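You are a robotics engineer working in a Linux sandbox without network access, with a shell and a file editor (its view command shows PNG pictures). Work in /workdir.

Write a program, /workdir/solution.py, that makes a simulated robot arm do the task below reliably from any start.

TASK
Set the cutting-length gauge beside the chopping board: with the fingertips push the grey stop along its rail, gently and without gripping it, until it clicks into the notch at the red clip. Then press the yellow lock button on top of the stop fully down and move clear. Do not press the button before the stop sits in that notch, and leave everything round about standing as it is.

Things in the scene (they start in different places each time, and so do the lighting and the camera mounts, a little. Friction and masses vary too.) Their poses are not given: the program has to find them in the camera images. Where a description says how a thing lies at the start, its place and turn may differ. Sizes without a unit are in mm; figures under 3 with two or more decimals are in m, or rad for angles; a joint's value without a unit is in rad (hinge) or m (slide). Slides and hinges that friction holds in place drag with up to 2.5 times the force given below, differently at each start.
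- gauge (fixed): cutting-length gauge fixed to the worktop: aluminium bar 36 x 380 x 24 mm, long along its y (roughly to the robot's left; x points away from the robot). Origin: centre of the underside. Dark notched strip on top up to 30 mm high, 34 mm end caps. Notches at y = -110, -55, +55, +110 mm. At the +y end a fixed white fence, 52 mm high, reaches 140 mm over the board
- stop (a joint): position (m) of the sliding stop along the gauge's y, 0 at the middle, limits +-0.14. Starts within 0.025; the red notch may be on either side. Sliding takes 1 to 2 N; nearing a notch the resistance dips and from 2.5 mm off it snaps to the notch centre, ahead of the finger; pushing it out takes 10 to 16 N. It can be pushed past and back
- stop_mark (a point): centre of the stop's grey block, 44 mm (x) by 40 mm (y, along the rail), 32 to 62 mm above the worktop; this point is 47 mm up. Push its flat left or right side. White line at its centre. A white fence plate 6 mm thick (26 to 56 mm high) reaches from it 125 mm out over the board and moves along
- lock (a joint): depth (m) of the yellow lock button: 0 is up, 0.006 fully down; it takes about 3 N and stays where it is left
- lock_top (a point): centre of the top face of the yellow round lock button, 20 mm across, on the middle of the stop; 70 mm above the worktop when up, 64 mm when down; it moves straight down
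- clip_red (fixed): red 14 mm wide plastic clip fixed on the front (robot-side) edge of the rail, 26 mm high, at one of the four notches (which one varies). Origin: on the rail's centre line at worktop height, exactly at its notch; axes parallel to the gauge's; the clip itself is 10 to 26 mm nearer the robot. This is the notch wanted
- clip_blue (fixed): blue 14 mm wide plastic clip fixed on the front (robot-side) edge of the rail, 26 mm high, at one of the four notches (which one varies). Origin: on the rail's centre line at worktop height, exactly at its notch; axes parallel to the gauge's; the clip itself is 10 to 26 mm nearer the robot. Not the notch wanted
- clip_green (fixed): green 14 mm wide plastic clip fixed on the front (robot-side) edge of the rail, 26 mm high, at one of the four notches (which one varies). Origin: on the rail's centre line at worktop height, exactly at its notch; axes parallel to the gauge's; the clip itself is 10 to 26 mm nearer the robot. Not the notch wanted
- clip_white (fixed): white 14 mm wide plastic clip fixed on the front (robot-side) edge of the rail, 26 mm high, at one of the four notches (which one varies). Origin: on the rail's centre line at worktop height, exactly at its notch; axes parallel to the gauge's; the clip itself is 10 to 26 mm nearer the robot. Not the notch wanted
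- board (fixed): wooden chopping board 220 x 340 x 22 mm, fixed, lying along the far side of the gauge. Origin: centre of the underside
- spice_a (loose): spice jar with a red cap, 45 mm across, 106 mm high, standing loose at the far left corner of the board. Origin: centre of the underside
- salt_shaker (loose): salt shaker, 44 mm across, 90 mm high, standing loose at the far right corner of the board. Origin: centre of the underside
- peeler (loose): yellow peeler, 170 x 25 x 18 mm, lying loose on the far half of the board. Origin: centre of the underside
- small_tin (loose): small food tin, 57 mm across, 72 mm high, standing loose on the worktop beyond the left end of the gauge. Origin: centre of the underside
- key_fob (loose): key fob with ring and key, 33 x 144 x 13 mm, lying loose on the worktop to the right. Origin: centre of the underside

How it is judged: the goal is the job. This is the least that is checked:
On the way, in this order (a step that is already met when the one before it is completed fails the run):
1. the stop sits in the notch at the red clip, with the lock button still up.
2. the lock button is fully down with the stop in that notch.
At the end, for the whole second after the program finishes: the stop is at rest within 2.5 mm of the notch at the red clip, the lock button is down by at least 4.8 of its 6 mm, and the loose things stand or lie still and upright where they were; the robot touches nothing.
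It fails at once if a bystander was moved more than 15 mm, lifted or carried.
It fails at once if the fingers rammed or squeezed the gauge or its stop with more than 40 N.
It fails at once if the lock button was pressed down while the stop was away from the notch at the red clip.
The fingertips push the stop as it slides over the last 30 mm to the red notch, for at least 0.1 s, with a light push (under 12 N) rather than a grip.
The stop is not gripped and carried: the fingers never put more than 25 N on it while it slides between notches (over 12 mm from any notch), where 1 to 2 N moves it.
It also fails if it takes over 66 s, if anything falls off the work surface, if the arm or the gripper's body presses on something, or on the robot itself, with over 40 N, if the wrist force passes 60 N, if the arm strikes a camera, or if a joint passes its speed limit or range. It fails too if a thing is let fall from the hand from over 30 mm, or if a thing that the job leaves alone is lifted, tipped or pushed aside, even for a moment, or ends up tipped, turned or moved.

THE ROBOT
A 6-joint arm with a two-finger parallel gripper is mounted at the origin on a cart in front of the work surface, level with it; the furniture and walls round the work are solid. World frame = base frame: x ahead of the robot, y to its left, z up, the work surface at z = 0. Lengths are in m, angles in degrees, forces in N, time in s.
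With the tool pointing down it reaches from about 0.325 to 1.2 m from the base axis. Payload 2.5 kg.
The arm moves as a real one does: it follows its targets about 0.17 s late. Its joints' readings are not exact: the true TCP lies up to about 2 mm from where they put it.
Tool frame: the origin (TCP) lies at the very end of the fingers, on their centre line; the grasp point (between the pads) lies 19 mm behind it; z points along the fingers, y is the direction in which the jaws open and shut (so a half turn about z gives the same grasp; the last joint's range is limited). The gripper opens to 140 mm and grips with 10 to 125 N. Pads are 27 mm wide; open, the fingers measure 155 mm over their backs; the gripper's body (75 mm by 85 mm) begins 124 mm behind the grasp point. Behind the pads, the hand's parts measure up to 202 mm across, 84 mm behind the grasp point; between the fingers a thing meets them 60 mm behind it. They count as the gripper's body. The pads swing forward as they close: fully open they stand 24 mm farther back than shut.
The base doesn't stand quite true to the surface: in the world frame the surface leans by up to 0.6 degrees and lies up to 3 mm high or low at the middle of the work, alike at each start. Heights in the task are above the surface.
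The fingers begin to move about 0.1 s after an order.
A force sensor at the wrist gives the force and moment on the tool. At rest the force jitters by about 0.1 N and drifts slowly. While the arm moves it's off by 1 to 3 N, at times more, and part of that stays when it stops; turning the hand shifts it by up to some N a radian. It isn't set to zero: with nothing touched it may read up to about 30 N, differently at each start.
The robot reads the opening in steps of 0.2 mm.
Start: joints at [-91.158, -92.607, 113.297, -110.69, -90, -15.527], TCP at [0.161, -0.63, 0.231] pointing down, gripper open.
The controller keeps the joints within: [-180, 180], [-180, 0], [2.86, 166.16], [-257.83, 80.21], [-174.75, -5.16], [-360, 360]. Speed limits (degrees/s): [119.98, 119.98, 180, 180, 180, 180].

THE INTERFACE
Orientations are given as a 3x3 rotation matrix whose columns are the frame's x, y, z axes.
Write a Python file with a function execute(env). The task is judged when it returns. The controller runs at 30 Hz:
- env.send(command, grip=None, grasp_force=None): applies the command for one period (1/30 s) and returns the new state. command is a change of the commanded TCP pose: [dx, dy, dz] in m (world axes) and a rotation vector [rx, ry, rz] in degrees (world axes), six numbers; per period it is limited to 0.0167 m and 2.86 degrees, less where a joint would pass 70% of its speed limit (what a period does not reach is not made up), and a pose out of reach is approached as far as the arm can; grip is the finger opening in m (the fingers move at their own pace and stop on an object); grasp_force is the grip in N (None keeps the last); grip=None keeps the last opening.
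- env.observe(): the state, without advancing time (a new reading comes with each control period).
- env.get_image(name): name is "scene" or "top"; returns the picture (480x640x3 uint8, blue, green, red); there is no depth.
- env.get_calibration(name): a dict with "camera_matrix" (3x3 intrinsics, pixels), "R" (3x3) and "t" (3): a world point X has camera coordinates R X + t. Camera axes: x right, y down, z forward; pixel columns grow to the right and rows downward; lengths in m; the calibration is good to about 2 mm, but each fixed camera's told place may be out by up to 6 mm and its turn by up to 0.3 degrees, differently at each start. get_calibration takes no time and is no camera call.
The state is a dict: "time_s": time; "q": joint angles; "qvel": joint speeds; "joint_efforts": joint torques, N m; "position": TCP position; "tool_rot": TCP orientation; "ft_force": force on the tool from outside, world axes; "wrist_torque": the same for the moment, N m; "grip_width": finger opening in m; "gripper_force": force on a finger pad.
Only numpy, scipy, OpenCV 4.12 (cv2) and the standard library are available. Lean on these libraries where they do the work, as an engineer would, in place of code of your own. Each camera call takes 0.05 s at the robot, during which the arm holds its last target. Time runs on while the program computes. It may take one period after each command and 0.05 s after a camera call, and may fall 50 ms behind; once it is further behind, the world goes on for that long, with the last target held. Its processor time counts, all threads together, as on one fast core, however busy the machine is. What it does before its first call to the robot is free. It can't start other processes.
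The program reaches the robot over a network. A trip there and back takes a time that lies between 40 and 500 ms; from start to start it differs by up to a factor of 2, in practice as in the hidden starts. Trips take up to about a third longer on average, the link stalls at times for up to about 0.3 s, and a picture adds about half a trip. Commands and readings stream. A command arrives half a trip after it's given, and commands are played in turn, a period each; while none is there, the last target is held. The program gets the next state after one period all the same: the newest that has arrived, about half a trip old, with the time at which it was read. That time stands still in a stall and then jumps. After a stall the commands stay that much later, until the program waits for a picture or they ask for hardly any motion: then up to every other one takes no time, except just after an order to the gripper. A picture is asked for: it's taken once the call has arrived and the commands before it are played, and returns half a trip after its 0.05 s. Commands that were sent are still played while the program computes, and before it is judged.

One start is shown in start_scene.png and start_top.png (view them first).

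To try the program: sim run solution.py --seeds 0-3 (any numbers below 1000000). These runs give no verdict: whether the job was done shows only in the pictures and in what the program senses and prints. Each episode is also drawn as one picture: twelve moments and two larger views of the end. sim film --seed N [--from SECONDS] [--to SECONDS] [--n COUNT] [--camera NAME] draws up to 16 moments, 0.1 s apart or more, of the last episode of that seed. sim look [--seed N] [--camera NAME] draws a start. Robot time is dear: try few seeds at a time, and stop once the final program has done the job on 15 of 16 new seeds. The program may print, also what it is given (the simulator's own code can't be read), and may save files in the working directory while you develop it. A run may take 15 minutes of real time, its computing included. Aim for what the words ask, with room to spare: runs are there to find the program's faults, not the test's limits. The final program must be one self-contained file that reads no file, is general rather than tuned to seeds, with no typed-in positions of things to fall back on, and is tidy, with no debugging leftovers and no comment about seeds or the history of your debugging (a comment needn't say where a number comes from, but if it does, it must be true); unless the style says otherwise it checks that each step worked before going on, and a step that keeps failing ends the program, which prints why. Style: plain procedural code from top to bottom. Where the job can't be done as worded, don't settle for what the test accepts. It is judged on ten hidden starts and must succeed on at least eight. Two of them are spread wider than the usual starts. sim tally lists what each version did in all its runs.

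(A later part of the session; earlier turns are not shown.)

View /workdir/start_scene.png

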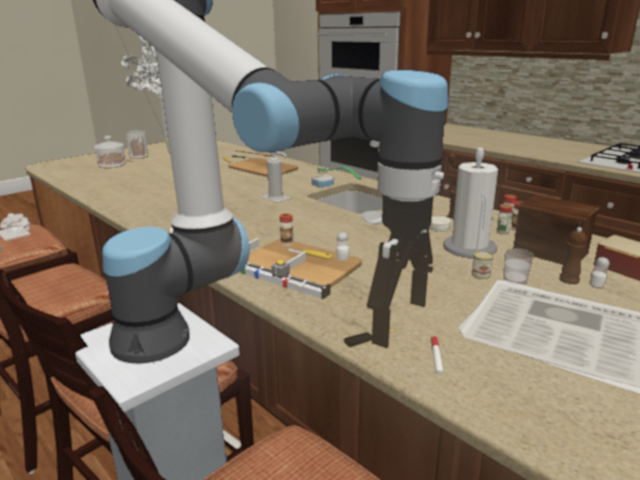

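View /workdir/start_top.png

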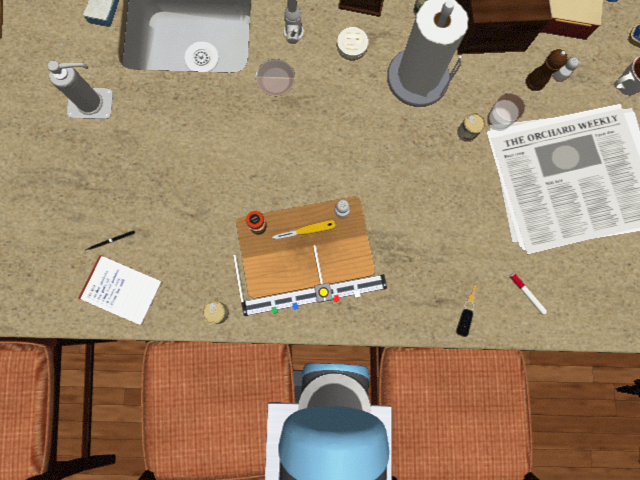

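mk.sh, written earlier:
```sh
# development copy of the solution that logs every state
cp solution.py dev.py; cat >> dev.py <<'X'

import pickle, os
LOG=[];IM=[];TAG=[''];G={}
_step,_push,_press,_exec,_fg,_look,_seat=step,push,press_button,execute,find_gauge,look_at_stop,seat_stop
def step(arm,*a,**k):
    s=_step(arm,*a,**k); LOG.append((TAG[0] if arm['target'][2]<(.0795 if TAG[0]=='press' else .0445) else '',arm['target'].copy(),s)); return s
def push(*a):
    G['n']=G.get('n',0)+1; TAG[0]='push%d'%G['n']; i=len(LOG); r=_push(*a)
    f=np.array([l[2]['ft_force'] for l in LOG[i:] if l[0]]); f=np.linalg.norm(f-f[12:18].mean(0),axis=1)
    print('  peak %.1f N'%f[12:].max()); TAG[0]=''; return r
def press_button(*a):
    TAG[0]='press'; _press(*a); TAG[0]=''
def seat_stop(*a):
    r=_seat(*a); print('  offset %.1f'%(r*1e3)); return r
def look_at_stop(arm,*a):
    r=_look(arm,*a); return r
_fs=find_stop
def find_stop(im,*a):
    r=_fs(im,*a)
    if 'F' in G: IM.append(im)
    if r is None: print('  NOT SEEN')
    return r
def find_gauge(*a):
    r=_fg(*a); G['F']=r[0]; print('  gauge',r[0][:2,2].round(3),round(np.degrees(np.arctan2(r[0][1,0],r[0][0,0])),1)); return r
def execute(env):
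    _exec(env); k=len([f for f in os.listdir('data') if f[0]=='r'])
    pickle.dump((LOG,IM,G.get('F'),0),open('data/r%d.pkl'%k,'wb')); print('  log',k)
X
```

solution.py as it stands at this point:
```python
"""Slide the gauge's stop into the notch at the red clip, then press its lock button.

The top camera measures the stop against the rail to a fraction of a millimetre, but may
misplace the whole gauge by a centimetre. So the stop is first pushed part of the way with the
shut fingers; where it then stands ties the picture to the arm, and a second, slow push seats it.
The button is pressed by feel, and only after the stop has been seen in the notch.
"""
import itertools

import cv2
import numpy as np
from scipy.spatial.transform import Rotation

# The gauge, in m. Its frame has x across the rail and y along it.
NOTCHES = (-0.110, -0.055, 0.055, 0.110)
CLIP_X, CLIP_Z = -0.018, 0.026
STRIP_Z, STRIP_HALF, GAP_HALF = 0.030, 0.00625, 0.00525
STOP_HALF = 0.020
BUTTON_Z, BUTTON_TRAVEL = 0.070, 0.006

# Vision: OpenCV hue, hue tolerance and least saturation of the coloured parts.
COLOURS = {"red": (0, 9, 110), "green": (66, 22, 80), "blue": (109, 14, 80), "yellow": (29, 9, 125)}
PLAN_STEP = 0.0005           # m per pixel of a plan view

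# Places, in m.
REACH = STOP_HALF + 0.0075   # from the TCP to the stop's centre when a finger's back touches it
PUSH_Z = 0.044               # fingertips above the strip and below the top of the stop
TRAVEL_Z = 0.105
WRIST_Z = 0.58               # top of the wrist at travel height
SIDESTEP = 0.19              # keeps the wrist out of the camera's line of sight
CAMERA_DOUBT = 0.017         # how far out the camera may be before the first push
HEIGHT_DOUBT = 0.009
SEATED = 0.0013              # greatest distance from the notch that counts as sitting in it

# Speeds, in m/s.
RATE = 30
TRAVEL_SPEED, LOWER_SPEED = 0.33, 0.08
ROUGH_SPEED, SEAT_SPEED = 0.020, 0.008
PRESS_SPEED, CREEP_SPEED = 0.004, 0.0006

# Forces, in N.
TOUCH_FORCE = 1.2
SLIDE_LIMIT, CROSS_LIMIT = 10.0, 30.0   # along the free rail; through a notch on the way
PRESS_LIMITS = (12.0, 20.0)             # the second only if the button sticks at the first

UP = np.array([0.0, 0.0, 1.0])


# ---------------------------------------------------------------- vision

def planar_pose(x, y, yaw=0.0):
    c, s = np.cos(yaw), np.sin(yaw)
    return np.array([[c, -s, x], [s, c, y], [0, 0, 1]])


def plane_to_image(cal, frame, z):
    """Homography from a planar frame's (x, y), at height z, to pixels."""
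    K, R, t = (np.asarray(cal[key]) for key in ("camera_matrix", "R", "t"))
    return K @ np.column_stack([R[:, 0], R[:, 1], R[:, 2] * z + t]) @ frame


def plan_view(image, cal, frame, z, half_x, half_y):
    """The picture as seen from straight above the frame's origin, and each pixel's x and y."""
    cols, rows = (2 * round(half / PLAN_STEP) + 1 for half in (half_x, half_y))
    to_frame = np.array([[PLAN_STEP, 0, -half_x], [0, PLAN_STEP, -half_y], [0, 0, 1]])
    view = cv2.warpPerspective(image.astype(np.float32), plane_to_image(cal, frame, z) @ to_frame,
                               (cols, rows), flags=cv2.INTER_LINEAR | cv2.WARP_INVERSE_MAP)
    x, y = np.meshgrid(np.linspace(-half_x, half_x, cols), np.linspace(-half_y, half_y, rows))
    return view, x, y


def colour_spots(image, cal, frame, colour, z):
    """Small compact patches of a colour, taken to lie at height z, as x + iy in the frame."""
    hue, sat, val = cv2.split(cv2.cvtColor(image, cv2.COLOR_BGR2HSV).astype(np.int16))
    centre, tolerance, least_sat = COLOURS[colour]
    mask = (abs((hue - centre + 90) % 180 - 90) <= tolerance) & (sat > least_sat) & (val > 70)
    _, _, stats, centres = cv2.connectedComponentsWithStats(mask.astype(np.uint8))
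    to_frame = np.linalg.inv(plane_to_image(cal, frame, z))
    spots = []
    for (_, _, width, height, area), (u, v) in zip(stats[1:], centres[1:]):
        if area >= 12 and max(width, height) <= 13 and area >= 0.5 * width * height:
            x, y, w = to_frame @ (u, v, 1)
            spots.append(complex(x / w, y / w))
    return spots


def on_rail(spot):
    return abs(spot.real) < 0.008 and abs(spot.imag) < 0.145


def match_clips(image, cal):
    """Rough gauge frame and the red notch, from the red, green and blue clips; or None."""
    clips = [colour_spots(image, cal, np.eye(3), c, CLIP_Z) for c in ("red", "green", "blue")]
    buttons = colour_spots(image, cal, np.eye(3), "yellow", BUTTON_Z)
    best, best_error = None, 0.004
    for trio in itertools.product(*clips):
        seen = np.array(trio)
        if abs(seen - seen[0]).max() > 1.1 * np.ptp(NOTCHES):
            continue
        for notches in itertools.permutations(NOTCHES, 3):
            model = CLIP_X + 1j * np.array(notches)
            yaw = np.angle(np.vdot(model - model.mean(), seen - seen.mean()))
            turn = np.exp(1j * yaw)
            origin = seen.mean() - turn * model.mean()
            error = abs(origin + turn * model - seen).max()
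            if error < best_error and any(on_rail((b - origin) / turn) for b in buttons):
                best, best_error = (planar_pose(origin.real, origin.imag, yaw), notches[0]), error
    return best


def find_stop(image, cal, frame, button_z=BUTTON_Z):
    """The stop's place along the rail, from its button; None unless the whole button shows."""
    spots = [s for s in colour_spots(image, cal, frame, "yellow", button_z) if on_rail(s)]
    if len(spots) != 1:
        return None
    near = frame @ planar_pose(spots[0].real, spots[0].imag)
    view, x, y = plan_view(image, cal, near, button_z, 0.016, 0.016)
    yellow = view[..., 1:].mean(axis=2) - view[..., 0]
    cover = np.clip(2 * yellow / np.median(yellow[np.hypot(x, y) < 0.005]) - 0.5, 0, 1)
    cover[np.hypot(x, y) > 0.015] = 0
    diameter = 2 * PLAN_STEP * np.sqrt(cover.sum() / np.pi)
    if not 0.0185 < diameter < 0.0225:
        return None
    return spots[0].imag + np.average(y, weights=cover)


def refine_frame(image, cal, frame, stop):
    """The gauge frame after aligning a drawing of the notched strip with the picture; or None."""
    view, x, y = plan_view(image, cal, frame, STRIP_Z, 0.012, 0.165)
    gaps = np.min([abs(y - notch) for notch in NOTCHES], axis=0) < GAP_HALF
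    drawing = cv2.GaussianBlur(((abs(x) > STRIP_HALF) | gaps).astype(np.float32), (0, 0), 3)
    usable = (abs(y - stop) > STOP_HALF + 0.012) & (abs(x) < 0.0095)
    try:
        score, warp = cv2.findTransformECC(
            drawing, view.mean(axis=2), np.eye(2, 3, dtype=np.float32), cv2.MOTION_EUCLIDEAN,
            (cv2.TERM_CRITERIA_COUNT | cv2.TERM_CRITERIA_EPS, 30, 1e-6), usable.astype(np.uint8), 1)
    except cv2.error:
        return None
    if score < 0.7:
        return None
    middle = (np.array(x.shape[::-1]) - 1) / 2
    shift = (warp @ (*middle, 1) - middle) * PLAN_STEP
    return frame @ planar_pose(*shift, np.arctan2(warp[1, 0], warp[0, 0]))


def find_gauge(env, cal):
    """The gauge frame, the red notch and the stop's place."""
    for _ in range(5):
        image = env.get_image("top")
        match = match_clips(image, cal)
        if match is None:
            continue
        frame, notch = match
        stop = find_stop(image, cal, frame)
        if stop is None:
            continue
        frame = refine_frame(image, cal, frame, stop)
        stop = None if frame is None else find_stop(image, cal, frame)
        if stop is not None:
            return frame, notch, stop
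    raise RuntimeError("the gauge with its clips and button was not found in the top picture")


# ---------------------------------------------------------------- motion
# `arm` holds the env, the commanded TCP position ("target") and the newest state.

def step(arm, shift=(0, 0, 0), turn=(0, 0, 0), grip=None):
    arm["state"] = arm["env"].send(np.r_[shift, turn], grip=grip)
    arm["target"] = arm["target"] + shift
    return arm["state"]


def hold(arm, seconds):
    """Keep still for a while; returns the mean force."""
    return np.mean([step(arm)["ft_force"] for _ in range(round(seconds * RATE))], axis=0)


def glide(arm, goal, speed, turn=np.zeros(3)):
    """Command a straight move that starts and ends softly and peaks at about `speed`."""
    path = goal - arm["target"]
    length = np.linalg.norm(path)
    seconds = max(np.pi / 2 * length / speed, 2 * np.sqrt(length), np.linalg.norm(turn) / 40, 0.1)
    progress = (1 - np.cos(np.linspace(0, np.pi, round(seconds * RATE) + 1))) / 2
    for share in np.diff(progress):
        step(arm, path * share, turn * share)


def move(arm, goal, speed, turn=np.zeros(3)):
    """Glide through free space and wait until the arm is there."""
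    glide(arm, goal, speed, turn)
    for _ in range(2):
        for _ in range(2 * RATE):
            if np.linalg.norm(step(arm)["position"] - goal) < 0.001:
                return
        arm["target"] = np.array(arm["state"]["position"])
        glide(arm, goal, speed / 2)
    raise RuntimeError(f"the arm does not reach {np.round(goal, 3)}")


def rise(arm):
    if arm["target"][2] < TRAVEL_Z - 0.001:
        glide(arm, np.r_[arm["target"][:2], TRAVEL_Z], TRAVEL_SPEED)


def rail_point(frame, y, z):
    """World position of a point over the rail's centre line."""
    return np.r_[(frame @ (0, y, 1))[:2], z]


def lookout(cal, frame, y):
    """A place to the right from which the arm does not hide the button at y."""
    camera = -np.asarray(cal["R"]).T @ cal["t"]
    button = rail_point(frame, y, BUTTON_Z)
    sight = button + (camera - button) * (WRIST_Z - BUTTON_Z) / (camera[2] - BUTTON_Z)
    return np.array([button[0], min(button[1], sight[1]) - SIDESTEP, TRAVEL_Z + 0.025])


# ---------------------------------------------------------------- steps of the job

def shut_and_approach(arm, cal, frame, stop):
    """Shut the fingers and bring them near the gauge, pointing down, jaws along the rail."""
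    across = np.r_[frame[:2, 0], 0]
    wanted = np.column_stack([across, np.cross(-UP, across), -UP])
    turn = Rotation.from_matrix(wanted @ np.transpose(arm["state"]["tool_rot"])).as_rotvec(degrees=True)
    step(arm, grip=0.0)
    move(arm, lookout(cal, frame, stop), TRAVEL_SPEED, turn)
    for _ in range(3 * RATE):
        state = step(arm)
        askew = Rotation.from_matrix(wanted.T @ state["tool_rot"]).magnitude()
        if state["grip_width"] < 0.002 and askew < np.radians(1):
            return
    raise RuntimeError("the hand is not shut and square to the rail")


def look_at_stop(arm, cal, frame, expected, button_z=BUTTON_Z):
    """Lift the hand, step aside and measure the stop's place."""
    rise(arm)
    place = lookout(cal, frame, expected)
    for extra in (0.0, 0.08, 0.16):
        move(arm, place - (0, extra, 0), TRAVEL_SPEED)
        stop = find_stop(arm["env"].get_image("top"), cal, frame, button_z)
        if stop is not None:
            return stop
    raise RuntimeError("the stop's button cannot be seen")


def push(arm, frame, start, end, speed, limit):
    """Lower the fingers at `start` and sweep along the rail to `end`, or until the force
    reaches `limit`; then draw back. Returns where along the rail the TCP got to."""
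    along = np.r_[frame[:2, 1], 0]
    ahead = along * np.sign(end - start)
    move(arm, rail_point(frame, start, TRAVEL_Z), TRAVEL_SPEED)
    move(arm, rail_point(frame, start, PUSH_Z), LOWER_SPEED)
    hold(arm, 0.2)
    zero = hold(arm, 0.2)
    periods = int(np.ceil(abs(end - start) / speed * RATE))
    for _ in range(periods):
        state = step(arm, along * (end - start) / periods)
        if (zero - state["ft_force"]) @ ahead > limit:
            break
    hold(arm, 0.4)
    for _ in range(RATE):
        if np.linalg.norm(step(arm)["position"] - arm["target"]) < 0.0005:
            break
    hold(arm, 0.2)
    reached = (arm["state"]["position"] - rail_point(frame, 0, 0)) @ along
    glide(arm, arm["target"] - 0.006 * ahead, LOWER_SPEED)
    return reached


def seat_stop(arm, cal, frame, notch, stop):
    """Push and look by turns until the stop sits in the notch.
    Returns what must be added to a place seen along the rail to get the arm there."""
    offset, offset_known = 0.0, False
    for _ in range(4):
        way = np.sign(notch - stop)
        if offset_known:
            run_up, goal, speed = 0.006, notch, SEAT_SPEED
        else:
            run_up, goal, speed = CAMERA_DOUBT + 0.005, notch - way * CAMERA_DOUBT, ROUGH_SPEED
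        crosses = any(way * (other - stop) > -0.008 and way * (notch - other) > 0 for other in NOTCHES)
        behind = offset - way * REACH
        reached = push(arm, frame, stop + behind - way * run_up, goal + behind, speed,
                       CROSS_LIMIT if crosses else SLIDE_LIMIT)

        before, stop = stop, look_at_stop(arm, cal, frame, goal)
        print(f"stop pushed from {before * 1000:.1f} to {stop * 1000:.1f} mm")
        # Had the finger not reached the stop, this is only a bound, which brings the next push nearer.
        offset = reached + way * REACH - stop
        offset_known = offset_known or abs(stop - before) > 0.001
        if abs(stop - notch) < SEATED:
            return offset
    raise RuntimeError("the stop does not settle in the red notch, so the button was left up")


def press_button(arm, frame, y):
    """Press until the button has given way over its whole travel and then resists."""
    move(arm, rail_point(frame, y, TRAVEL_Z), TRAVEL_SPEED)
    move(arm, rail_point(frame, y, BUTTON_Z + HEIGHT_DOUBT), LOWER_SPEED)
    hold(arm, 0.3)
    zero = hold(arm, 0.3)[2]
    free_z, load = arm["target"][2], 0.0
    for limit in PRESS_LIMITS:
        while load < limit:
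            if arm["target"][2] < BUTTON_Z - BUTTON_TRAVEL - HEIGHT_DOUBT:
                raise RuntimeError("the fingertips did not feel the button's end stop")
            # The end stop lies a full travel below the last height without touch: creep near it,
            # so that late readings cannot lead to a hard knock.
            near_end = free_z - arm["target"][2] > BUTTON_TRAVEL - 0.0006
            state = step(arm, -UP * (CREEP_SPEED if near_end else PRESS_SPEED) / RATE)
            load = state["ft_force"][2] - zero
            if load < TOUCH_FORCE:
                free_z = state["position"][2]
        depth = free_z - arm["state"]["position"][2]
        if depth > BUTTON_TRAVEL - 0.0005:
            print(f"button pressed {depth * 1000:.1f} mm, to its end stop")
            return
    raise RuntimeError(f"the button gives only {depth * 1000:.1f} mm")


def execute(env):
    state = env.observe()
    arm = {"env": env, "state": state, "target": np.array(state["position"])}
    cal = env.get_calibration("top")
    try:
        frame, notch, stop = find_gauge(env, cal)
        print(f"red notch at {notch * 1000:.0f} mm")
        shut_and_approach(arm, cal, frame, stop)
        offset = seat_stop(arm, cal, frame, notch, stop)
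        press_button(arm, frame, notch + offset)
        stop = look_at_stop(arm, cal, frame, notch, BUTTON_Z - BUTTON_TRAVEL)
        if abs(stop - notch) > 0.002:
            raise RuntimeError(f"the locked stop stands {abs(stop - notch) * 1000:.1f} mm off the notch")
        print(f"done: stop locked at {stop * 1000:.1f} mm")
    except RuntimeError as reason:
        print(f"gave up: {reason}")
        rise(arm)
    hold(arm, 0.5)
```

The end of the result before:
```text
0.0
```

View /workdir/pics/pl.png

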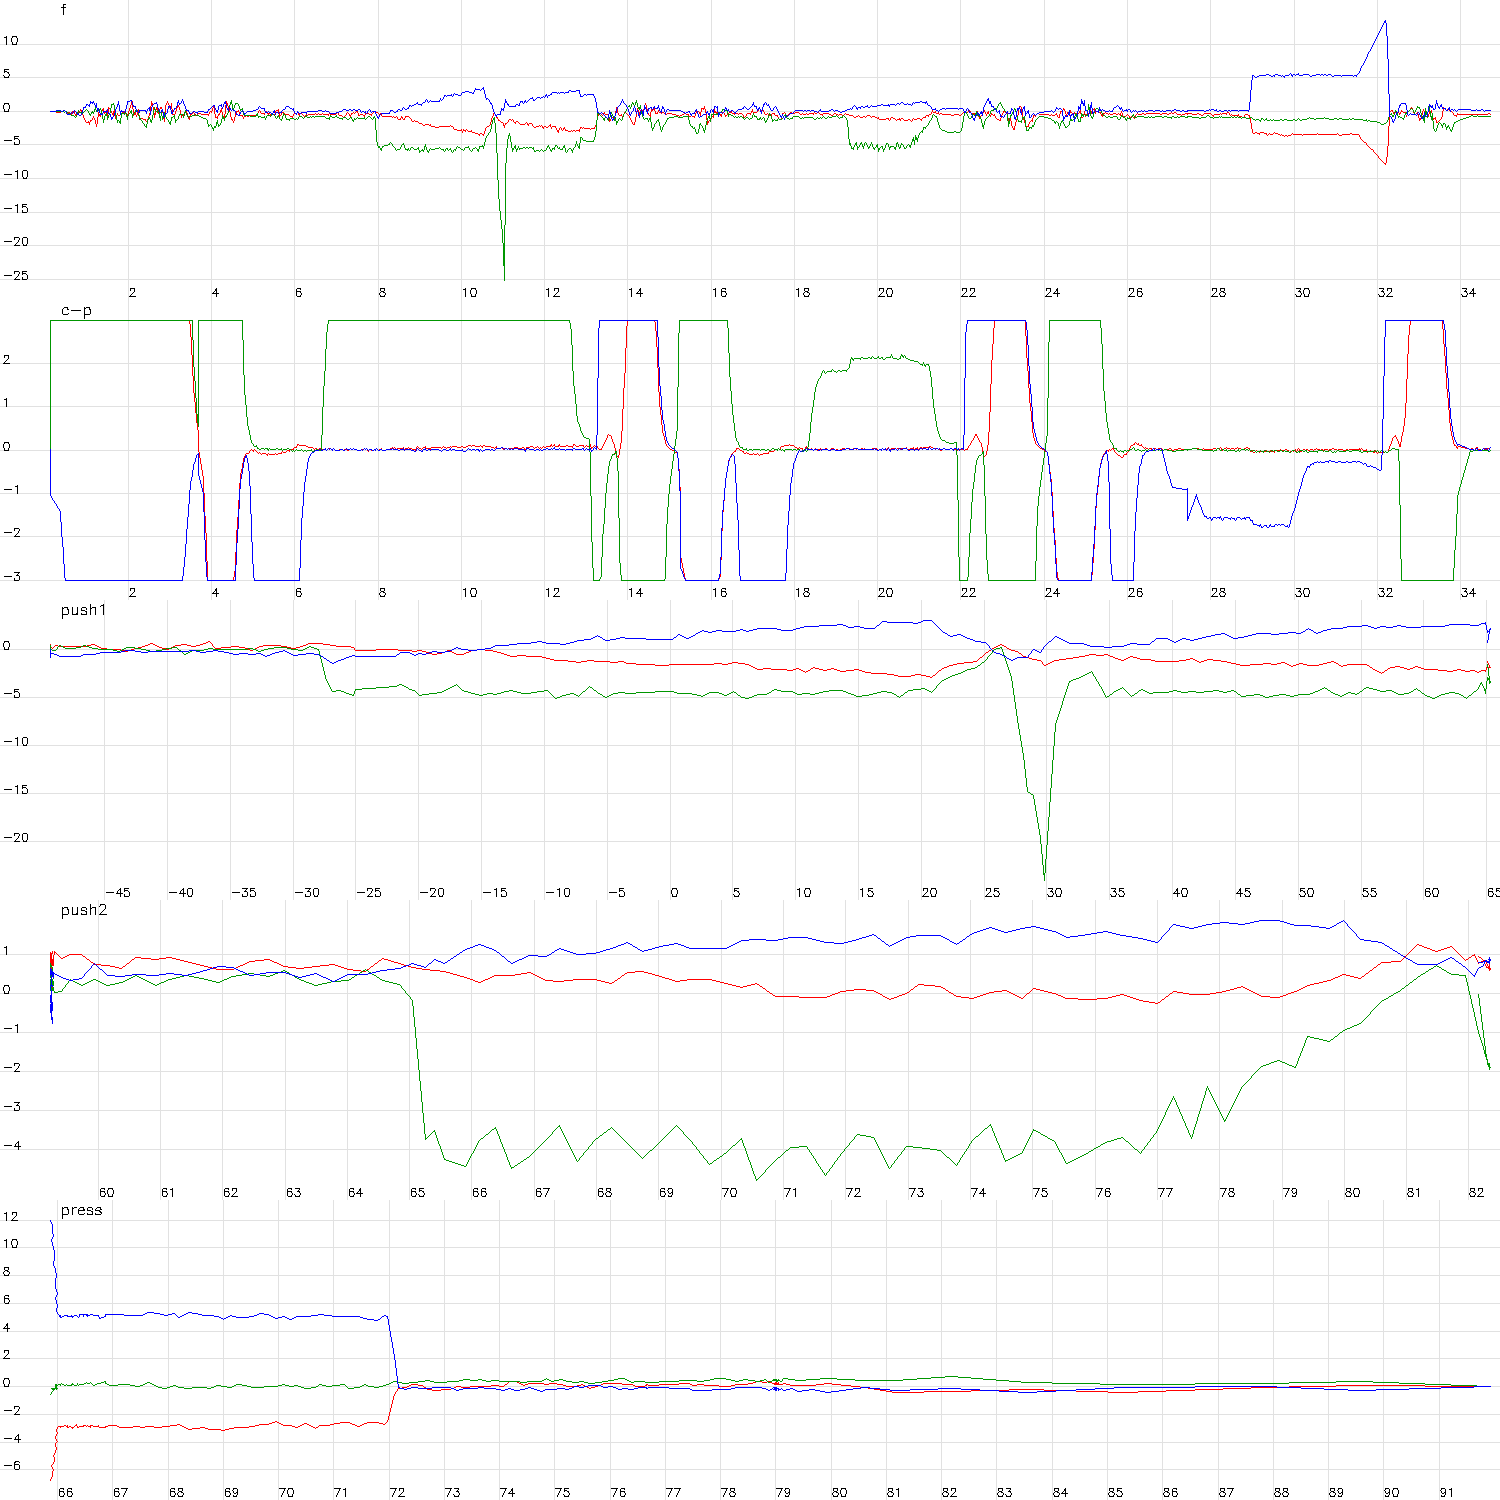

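```bash
cd /workdir; sed -i 's/ROUGH_SPEED, SEAT_SPEED = 0.020, 0.008/ROUGH_SPEED, SEAT_SPEED = 0.015, 0.008/' solution.py; sh mk.sh
inj(){ cp dev.py $1; cat >> $1 <<E
_e2=execute
class W:
    def __init__(s,e): s.e=e
    def __getattr__(s,n): return getattr(s.e,n)
    def get_calibration(s,n):
        c=dict(s.e.get_calibration(n)); c['t']=np.array(c['t'])-np.array(c['R'])@np.array([$2,$3,0]); return c
def execute(env): _e2(W(env))
E
}
inj fa.py 0.012 0.017; inj fb.py -0.012 -0.016
cp dev.py fc.py; cat >> fc.py <<'E'
_p2=push
def push(arm,frame,start,end,speed,limit):
    if G.get('n',0)==1: end+=np.sign(end-start)*.012; limit=30
    return _p2(arm,frame,start,end,speed,limit)
E
sim run fa.py --seeds 6; sim run fb.py --seeds 6; sim run fc.py --seeds 5
```

```text
seed 6: ran (41.27 s, 0.05 s of it while the program computed)
  peaks (forces smoothed over 0.04 s; joint_speed as a share of its limit): {'wrist_N': 14.85, 'joint_speed': 0.27}
  printed:
      gauge [ 0.532 -0.035] -3.0
    red notch at -55 mm
      peak 0.7 N
    stop pushed from -22.1 to -22.2 mm
      peak 5.8 N
    stop pushed from -22.2 to -36.1 mm
      peak 6.1 N
    stop pushed from -36.1 to -55.1 mm
      offset -17.2
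    button pressed 6.2 mm, to its end stop
    done: stop locked at -55.5 mm
      log 4
seed 6 drawn, picture: /workdir/pics/film_18_6.png
1 run
seed 6: ran (23.42 s)
  peaks (forces smoothed over 0.04 s; joint_speed as a share of its limit): {'wrist_N': 15.2, 'joint_speed': 0.26}
  printed:
      gauge [ 0.508 -0.068] -3.0
    red notch at -55 mm
      peak 6.3 N
    stop pushed from -22.1 to -55.1 mm
      offset 17.2
    button pressed 6.3 mm, to its end stop
    done: stop locked at -55.4 mm
      log 5
seed 6 drawn, picture: /workdir/pics/film_19_6.png
1 run
seed 5: ran (48.47 s)
  peaks (forces smoothed over 0.04 s; joint_speed as a share of its limit): {'wrist_N': 20.01, 'joint_speed': 0.29}
  printed:
      gauge [0.566 0.056] -5.6
    red notch at 110 mm
      peak 22.4 N
    stop pushed from 0.2 to 92.9 mm
      peak 21.2 N
    stop pushed from 92.9 to 121.7 mm
      peak 5.4 N
    stop pushed from 121.7 to 109.7 mm
      offset 0.3
    button pressed 6.3 mm, to its end stop
    done: stop locked at 109.9 mm
      log 6
seed 5 drawn, picture: /workdir/pics/film_20_5.png
1 run
```

```bash
cd /workdir; sim run solution.py --seeds 1000-1007 | grep -v "printed:"
```

```text
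seed 1000: ran (33.58 s)
  peaks (forces smoothed over 0.04 s; joint_speed as a share of its limit): {'wrist_N': 14.91, 'joint_speed': 0.3}
    red notch at 55 mm
    stop pushed from 11.1 to 40.1 mm
    stop pushed from 40.1 to 55.1 mm
    button pressed 6.2 mm, to its end stop
    done: stop locked at 55.6 mm
seed 1001: ran (37.43 s)
  peaks (forces smoothed over 0.04 s; joint_speed as a share of its limit): {'wrist_N': 22.43, 'joint_speed': 0.29}
    red notch at -110 mm
    stop pushed from -5.6 to -99.7 mm
    stop pushed from -99.7 to -110.4 mm
    button pressed 6.4 mm, to its end stop
    done: stop locked at -110.5 mm
seed 1002: ran (34.74 s)
  peaks (forces smoothed over 0.04 s; joint_speed as a share of its limit): {'wrist_N': 15.63, 'joint_speed': 0.29}
    red notch at 55 mm
    stop pushed from -17.8 to 31.7 mm
    stop pushed from 31.7 to 55.1 mm
    button pressed 6.2 mm, to its end stop
    done: stop locked at 55.1 mm
seed 1003: ran (39.78 s)
  peaks (forces smoothed over 0.04 s; joint_speed as a share of its limit): {'wrist_N': 20.32, 'joint_speed': 0.31}
    red notch at -110 mm
    stop pushed from -2.5 to -87.0 mm
    stop pushed from -87.0 to -110.2 mm
    button pressed 6.2 mm, to its end stop
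    done: stop locked at -109.9 mm
seed 1004: ran (38.04 s)
  peaks (forces smoothed over 0.04 s; joint_speed as a share of its limit): {'wrist_N': 20.33, 'joint_speed': 0.28}
    red notch at 110 mm
    stop pushed from 4.1 to 85.2 mm
    stop pushed from 85.2 to 109.6 mm
    button pressed 6.3 mm, to its end stop
    done: stop locked at 109.9 mm
seed 1005: ran (36.81 s)
  peaks (forces smoothed over 0.04 s; joint_speed as a share of its limit): {'wrist_N': 20.16, 'joint_speed': 0.28}
    red notch at -110 mm
    stop pushed from -10.7 to -98.6 mm
    stop pushed from -98.6 to -110.1 mm
    button pressed 6.3 mm, to its end stop
    done: stop locked at -110.1 mm
seed 1006: ran (38.8 s)
  peaks (forces smoothed over 0.04 s; joint_speed as a share of its limit): {'wrist_N': 20.05, 'joint_speed': 0.3}
    red notch at -110 mm
    stop pushed from -9.1 to -89.7 mm
    stop pushed from -89.7 to -110.5 mm
    button pressed 6.4 mm, to its end stop
    done: stop locked at -110.4 mm
seed 1007: ran (36.93 s)
  peaks (forces smoothed over 0.04 s; joint_speed as a share of its limit): {'wrist_N': 20.72, 'joint_speed': 0.28}
    red notch at -110 mm
    stop pushed from -8.2 to -94.4 mm
    stop pushed from -94.4 to -110.2 mm
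    button pressed 6.3 mm, to its end stop
    done: stop locked at -110.3 mm
seed 1000 drawn, picture: /workdir/pics/film_28_1000.png
seed 1001 drawn, picture: /workdir/pics/film_28_1001.png
seed 1002 drawn, picture: /workdir/pics/film_28_1002.png
seed 1003 drawn, picture: /workdir/pics/film_28_1003.png
seed 1004 drawn, picture: /workdir/pics/film_28_1004.png
seed 1005 drawn, picture: /workdir/pics/film_28_1005.png
seed 1006 drawn, picture: /workdir/pics/film_28_1006.png
seed 1007 drawn, picture: /workdir/pics/film_28_1007.png
8 run
```

```bash
cd /workdir; sim run solution.py --seeds 1008-1015 | grep -v -E "printed:|drawn"; sim tally; python3 - <<'E'
import cv2,glob,numpy as np
T=[]
for s in range(1000,1016):
    im=cv2.imread(glob.glob(f'pics/film_*_{s}.png')[0])
    a=cv2.resize(im[675+125:675+325,150:420],None,fx=1.7,fy=1.7,interpolation=cv2.INTER_CUBIC)
    b=cv2.resize(im[675+170:675+310,790:1060],None,fx=1.7,fy=1.7,interpolation=cv2.INTER_CUBIC)
    t=np.vstack([a,b]);cv2.putText(t,str(s),(5,20),0,.7,(0,0,255),2);T.append(t)
cv2.imwrite('pics/ends.png',np.vstack([np.hstack(T[i:i+4]) for i in range(0,16,4)]))
E
```

View /workdir/pics/ends.png

```text
seed 1008: ran (39.99 s)
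  peaks (forces smoothed over 0.04 s; joint_speed as a share of its limit): {'wrist_N': 23.49, 'joint_speed': 0.29}
    red notch at -110 mm
    stop pushed from 23.2 to -93.6 mm
    stop pushed from -93.6 to -109.8 mm
    button pressed 6.2 mm, to its end stop
    done: stop locked at -110.2 mm
seed 1009: ran (31.37 s)
  peaks (forces smoothed over 0.04 s; joint_speed as a share of its limit): {'wrist_N': 15.56, 'joint_speed': 0.27}
    red notch at 55 mm
    stop pushed from 21.6 to 33.7 mm
    stop pushed from 33.7 to 55.1 mm
    button pressed 6.2 mm, to its end stop
    done: stop locked at 55.1 mm
seed 1010: ran (36.08 s)
  peaks (forces smoothed over 0.04 s; joint_speed as a share of its limit): {'wrist_N': 15.35, 'joint_speed': 0.3}
    red notch at -55 mm
    stop pushed from 15.1 to -35.4 mm
    stop pushed from -35.4 to -55.0 mm
    button pressed 6.3 mm, to its end stop
    done: stop locked at -55.2 mm
seed 1011: ran (40.95 s)
  peaks (forces smoothed over 0.04 s; joint_speed as a share of its limit): {'wrist_N': 22.92, 'joint_speed': 0.31}
    red notch at 110 mm
    stop pushed from -23.7 to 97.0 mm
    stop pushed from 97.0 to 110.1 mm
    button pressed 6.3 mm, to its end stop
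    done: stop locked at 110.7 mm
seed 1012: ran (39.05 s)
  peaks (forces smoothed over 0.04 s; joint_speed as a share of its limit): {'wrist_N': 22.67, 'joint_speed': 0.32}
    red notch at -110 mm
    stop pushed from 17.9 to -92.5 mm
    stop pushed from -92.5 to -110.2 mm
    button pressed 6.2 mm, to its end stop
    done: stop locked at -110.6 mm
seed 1013: ran (32.65 s)
  peaks (forces smoothed over 0.04 s; joint_speed as a share of its limit): {'wrist_N': 15.16, 'joint_speed': 0.28}
    red notch at 55 mm
    stop pushed from 10.9 to 38.0 mm
    stop pushed from 38.0 to 55.2 mm
    button pressed 6.2 mm, to its end stop
    done: stop locked at 55.3 mm
seed 1014: ran (33.68 s)
  peaks (forces smoothed over 0.04 s; joint_speed as a share of its limit): {'wrist_N': 14.98, 'joint_speed': 0.3}
    red notch at 55 mm
    stop pushed from -18.4 to 39.8 mm
    stop pushed from 39.8 to 54.7 mm
    button pressed 6.4 mm, to its end stop
    done: stop locked at 54.7 mm
seed 1015: ran (38.47 s)
  peaks (forces smoothed over 0.04 s; joint_speed as a share of its limit): {'wrist_N': 20.81, 'joint_speed': 0.3}
    red notch at -110 mm
    stop pushed from -2.9 to -86.9 mm
    stop pushed from -86.9 to -110.1 mm
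    button pressed 6.2 mm, to its end stop
    done: stop locked at -110.0 mm
8 run
version 1, grab.py: 12 runs, on seeds 0-11; peak wrist force 0 N, highest fall 0 mm, largest shift of a thing to be left alone 0 mm
version 2, ex1.py: 1 runs, on seeds 1; peak wrist force 24 N, highest fall 0 mm, largest shift of a thing to be left alone 0 mm
version 3, dev.py: 4 runs, on seeds 4-7; peak wrist force 22 N, highest fall 0 mm, largest shift of a thing to be left alone 0 mm
version 4, fa.py: 1 runs, on seeds 6; peak wrist force 15 N, highest fall 0 mm, largest shift of a thing to be left alone 0 mm
version 5, fb.py: 1 runs, on seeds 6; peak wrist force 15 N, highest fall 0 mm, largest shift of a thing to be left alone 0 mm
version 6, fc.py: 1 runs, on seeds 5; peak wrist force 20 N, highest fall 0 mm, largest shift of a thing to be left alone 0 mm
version 7, solution.py as it stands: 16 runs, on seeds 1000-1015; peak wrist force 24 N, highest fall 0 mm, largest shift of a thing to be left alone 0 mm
```

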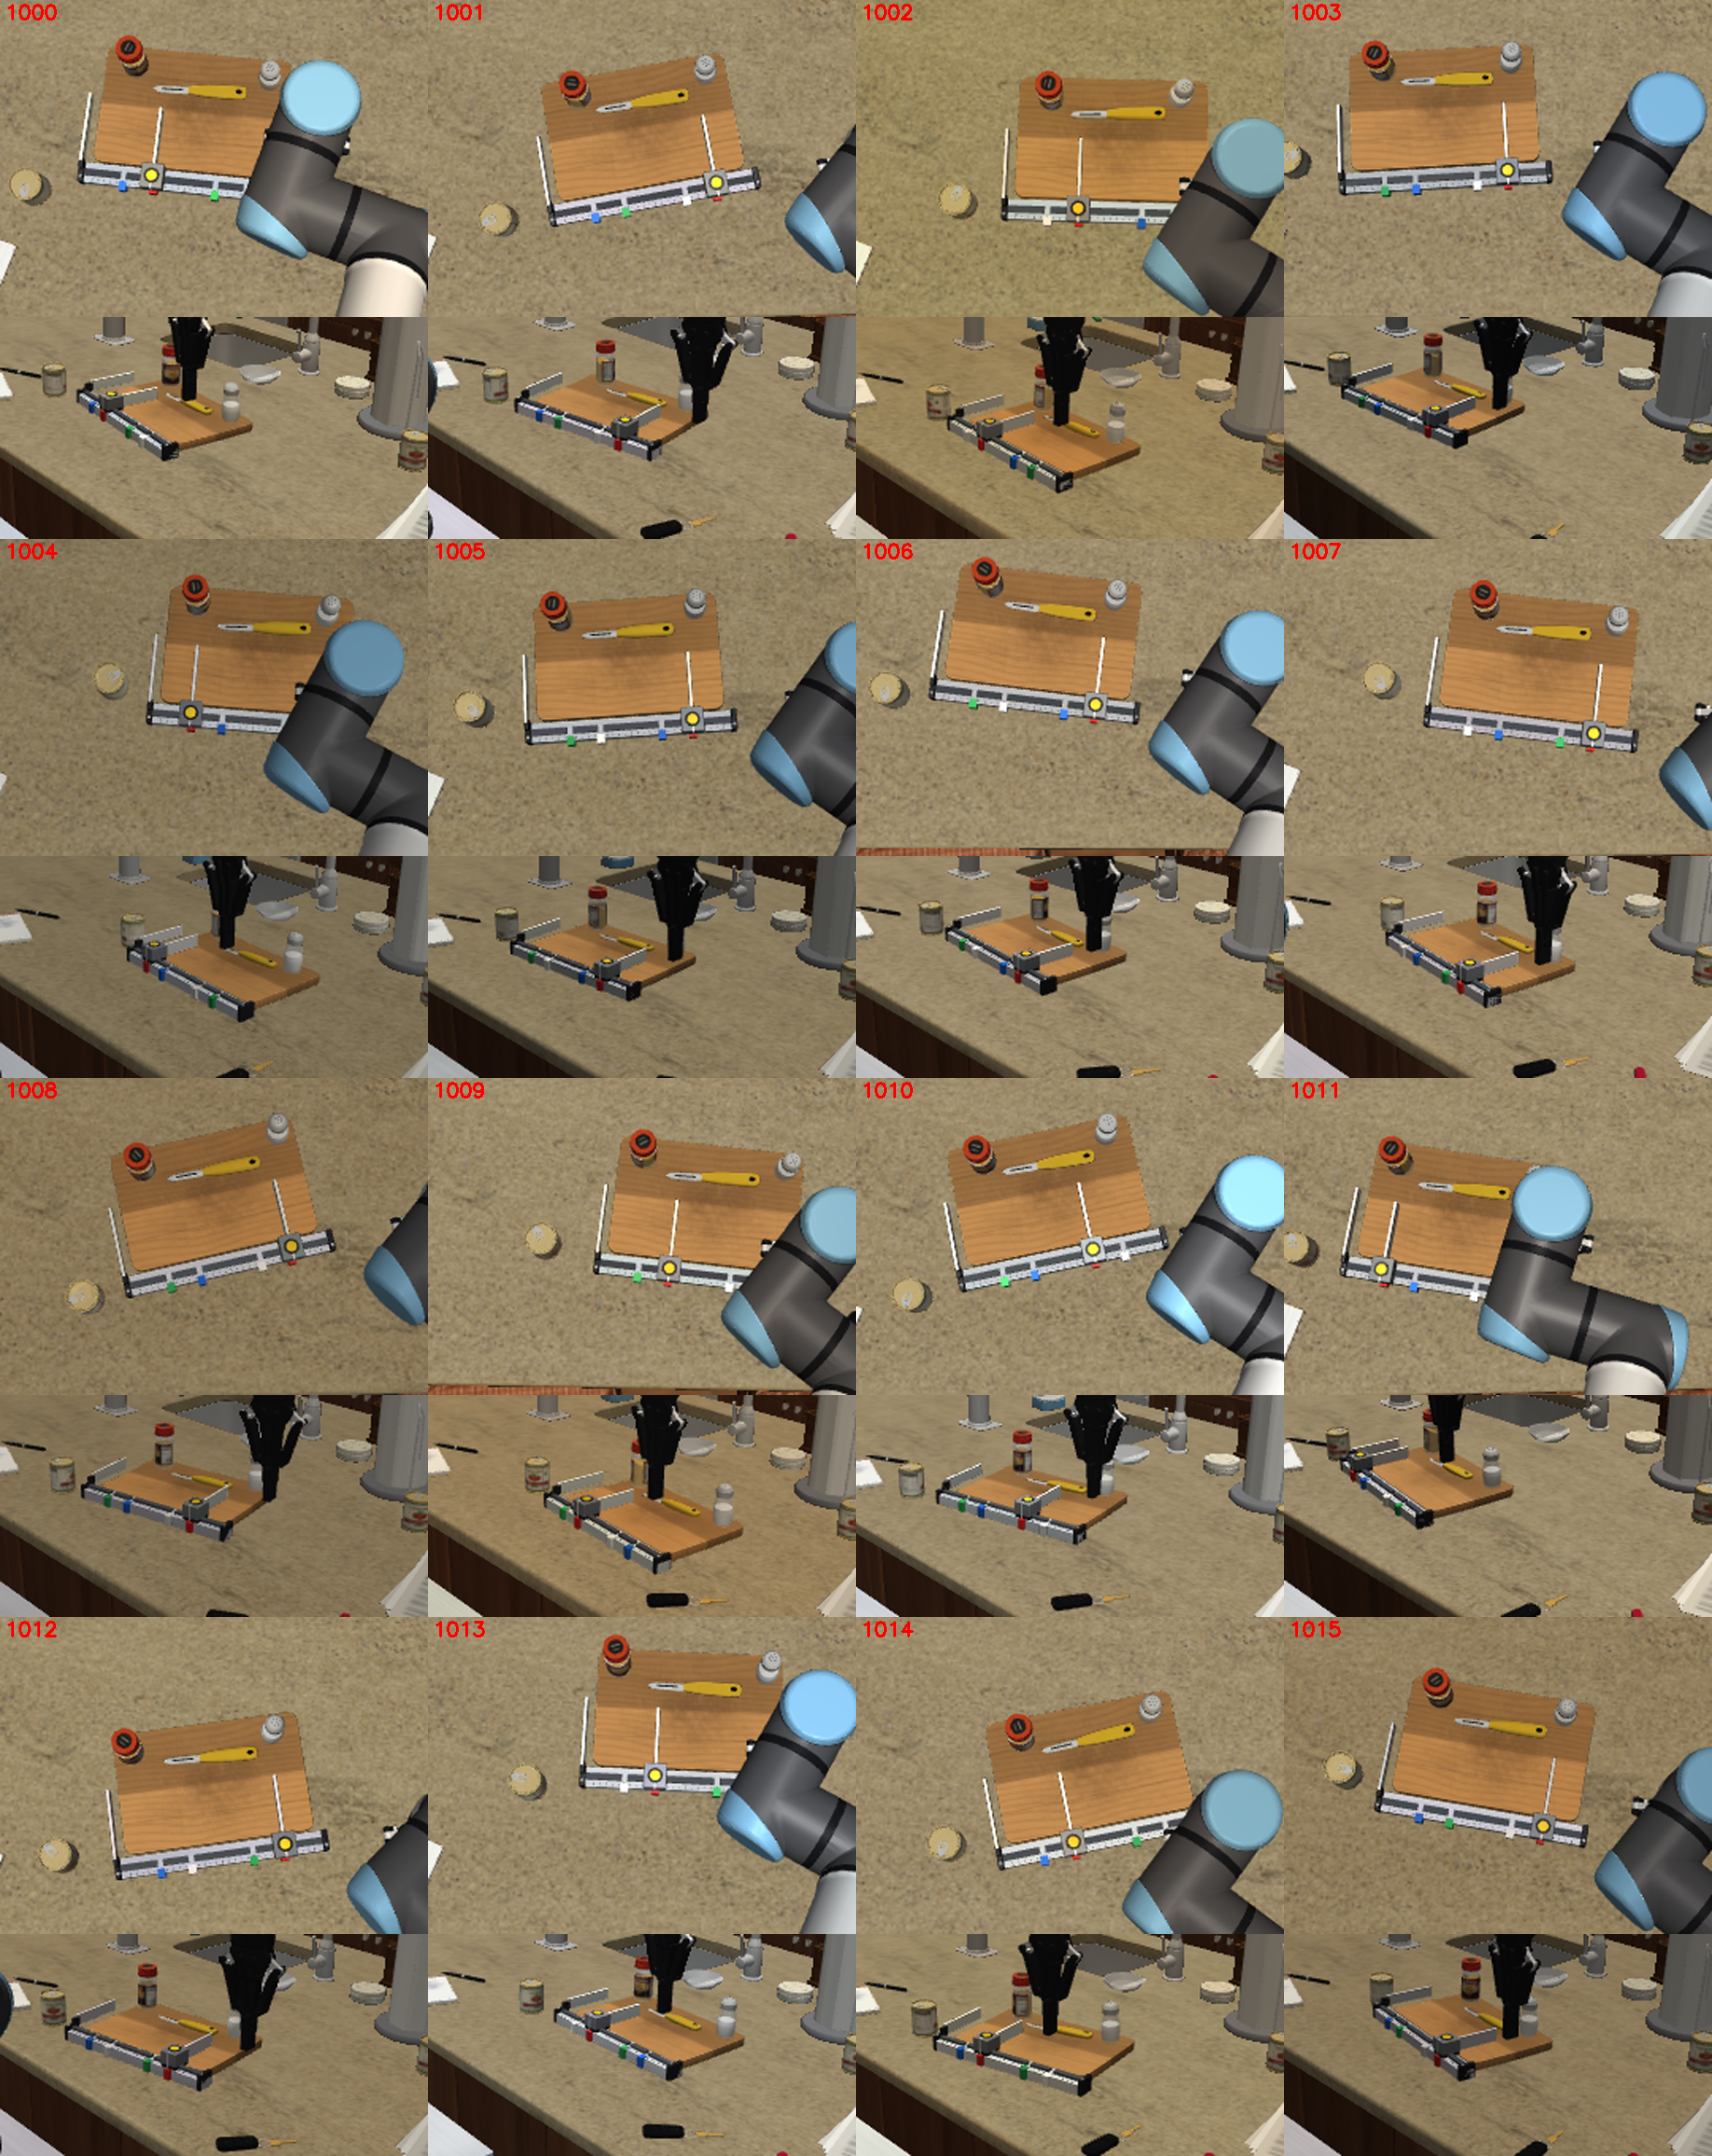

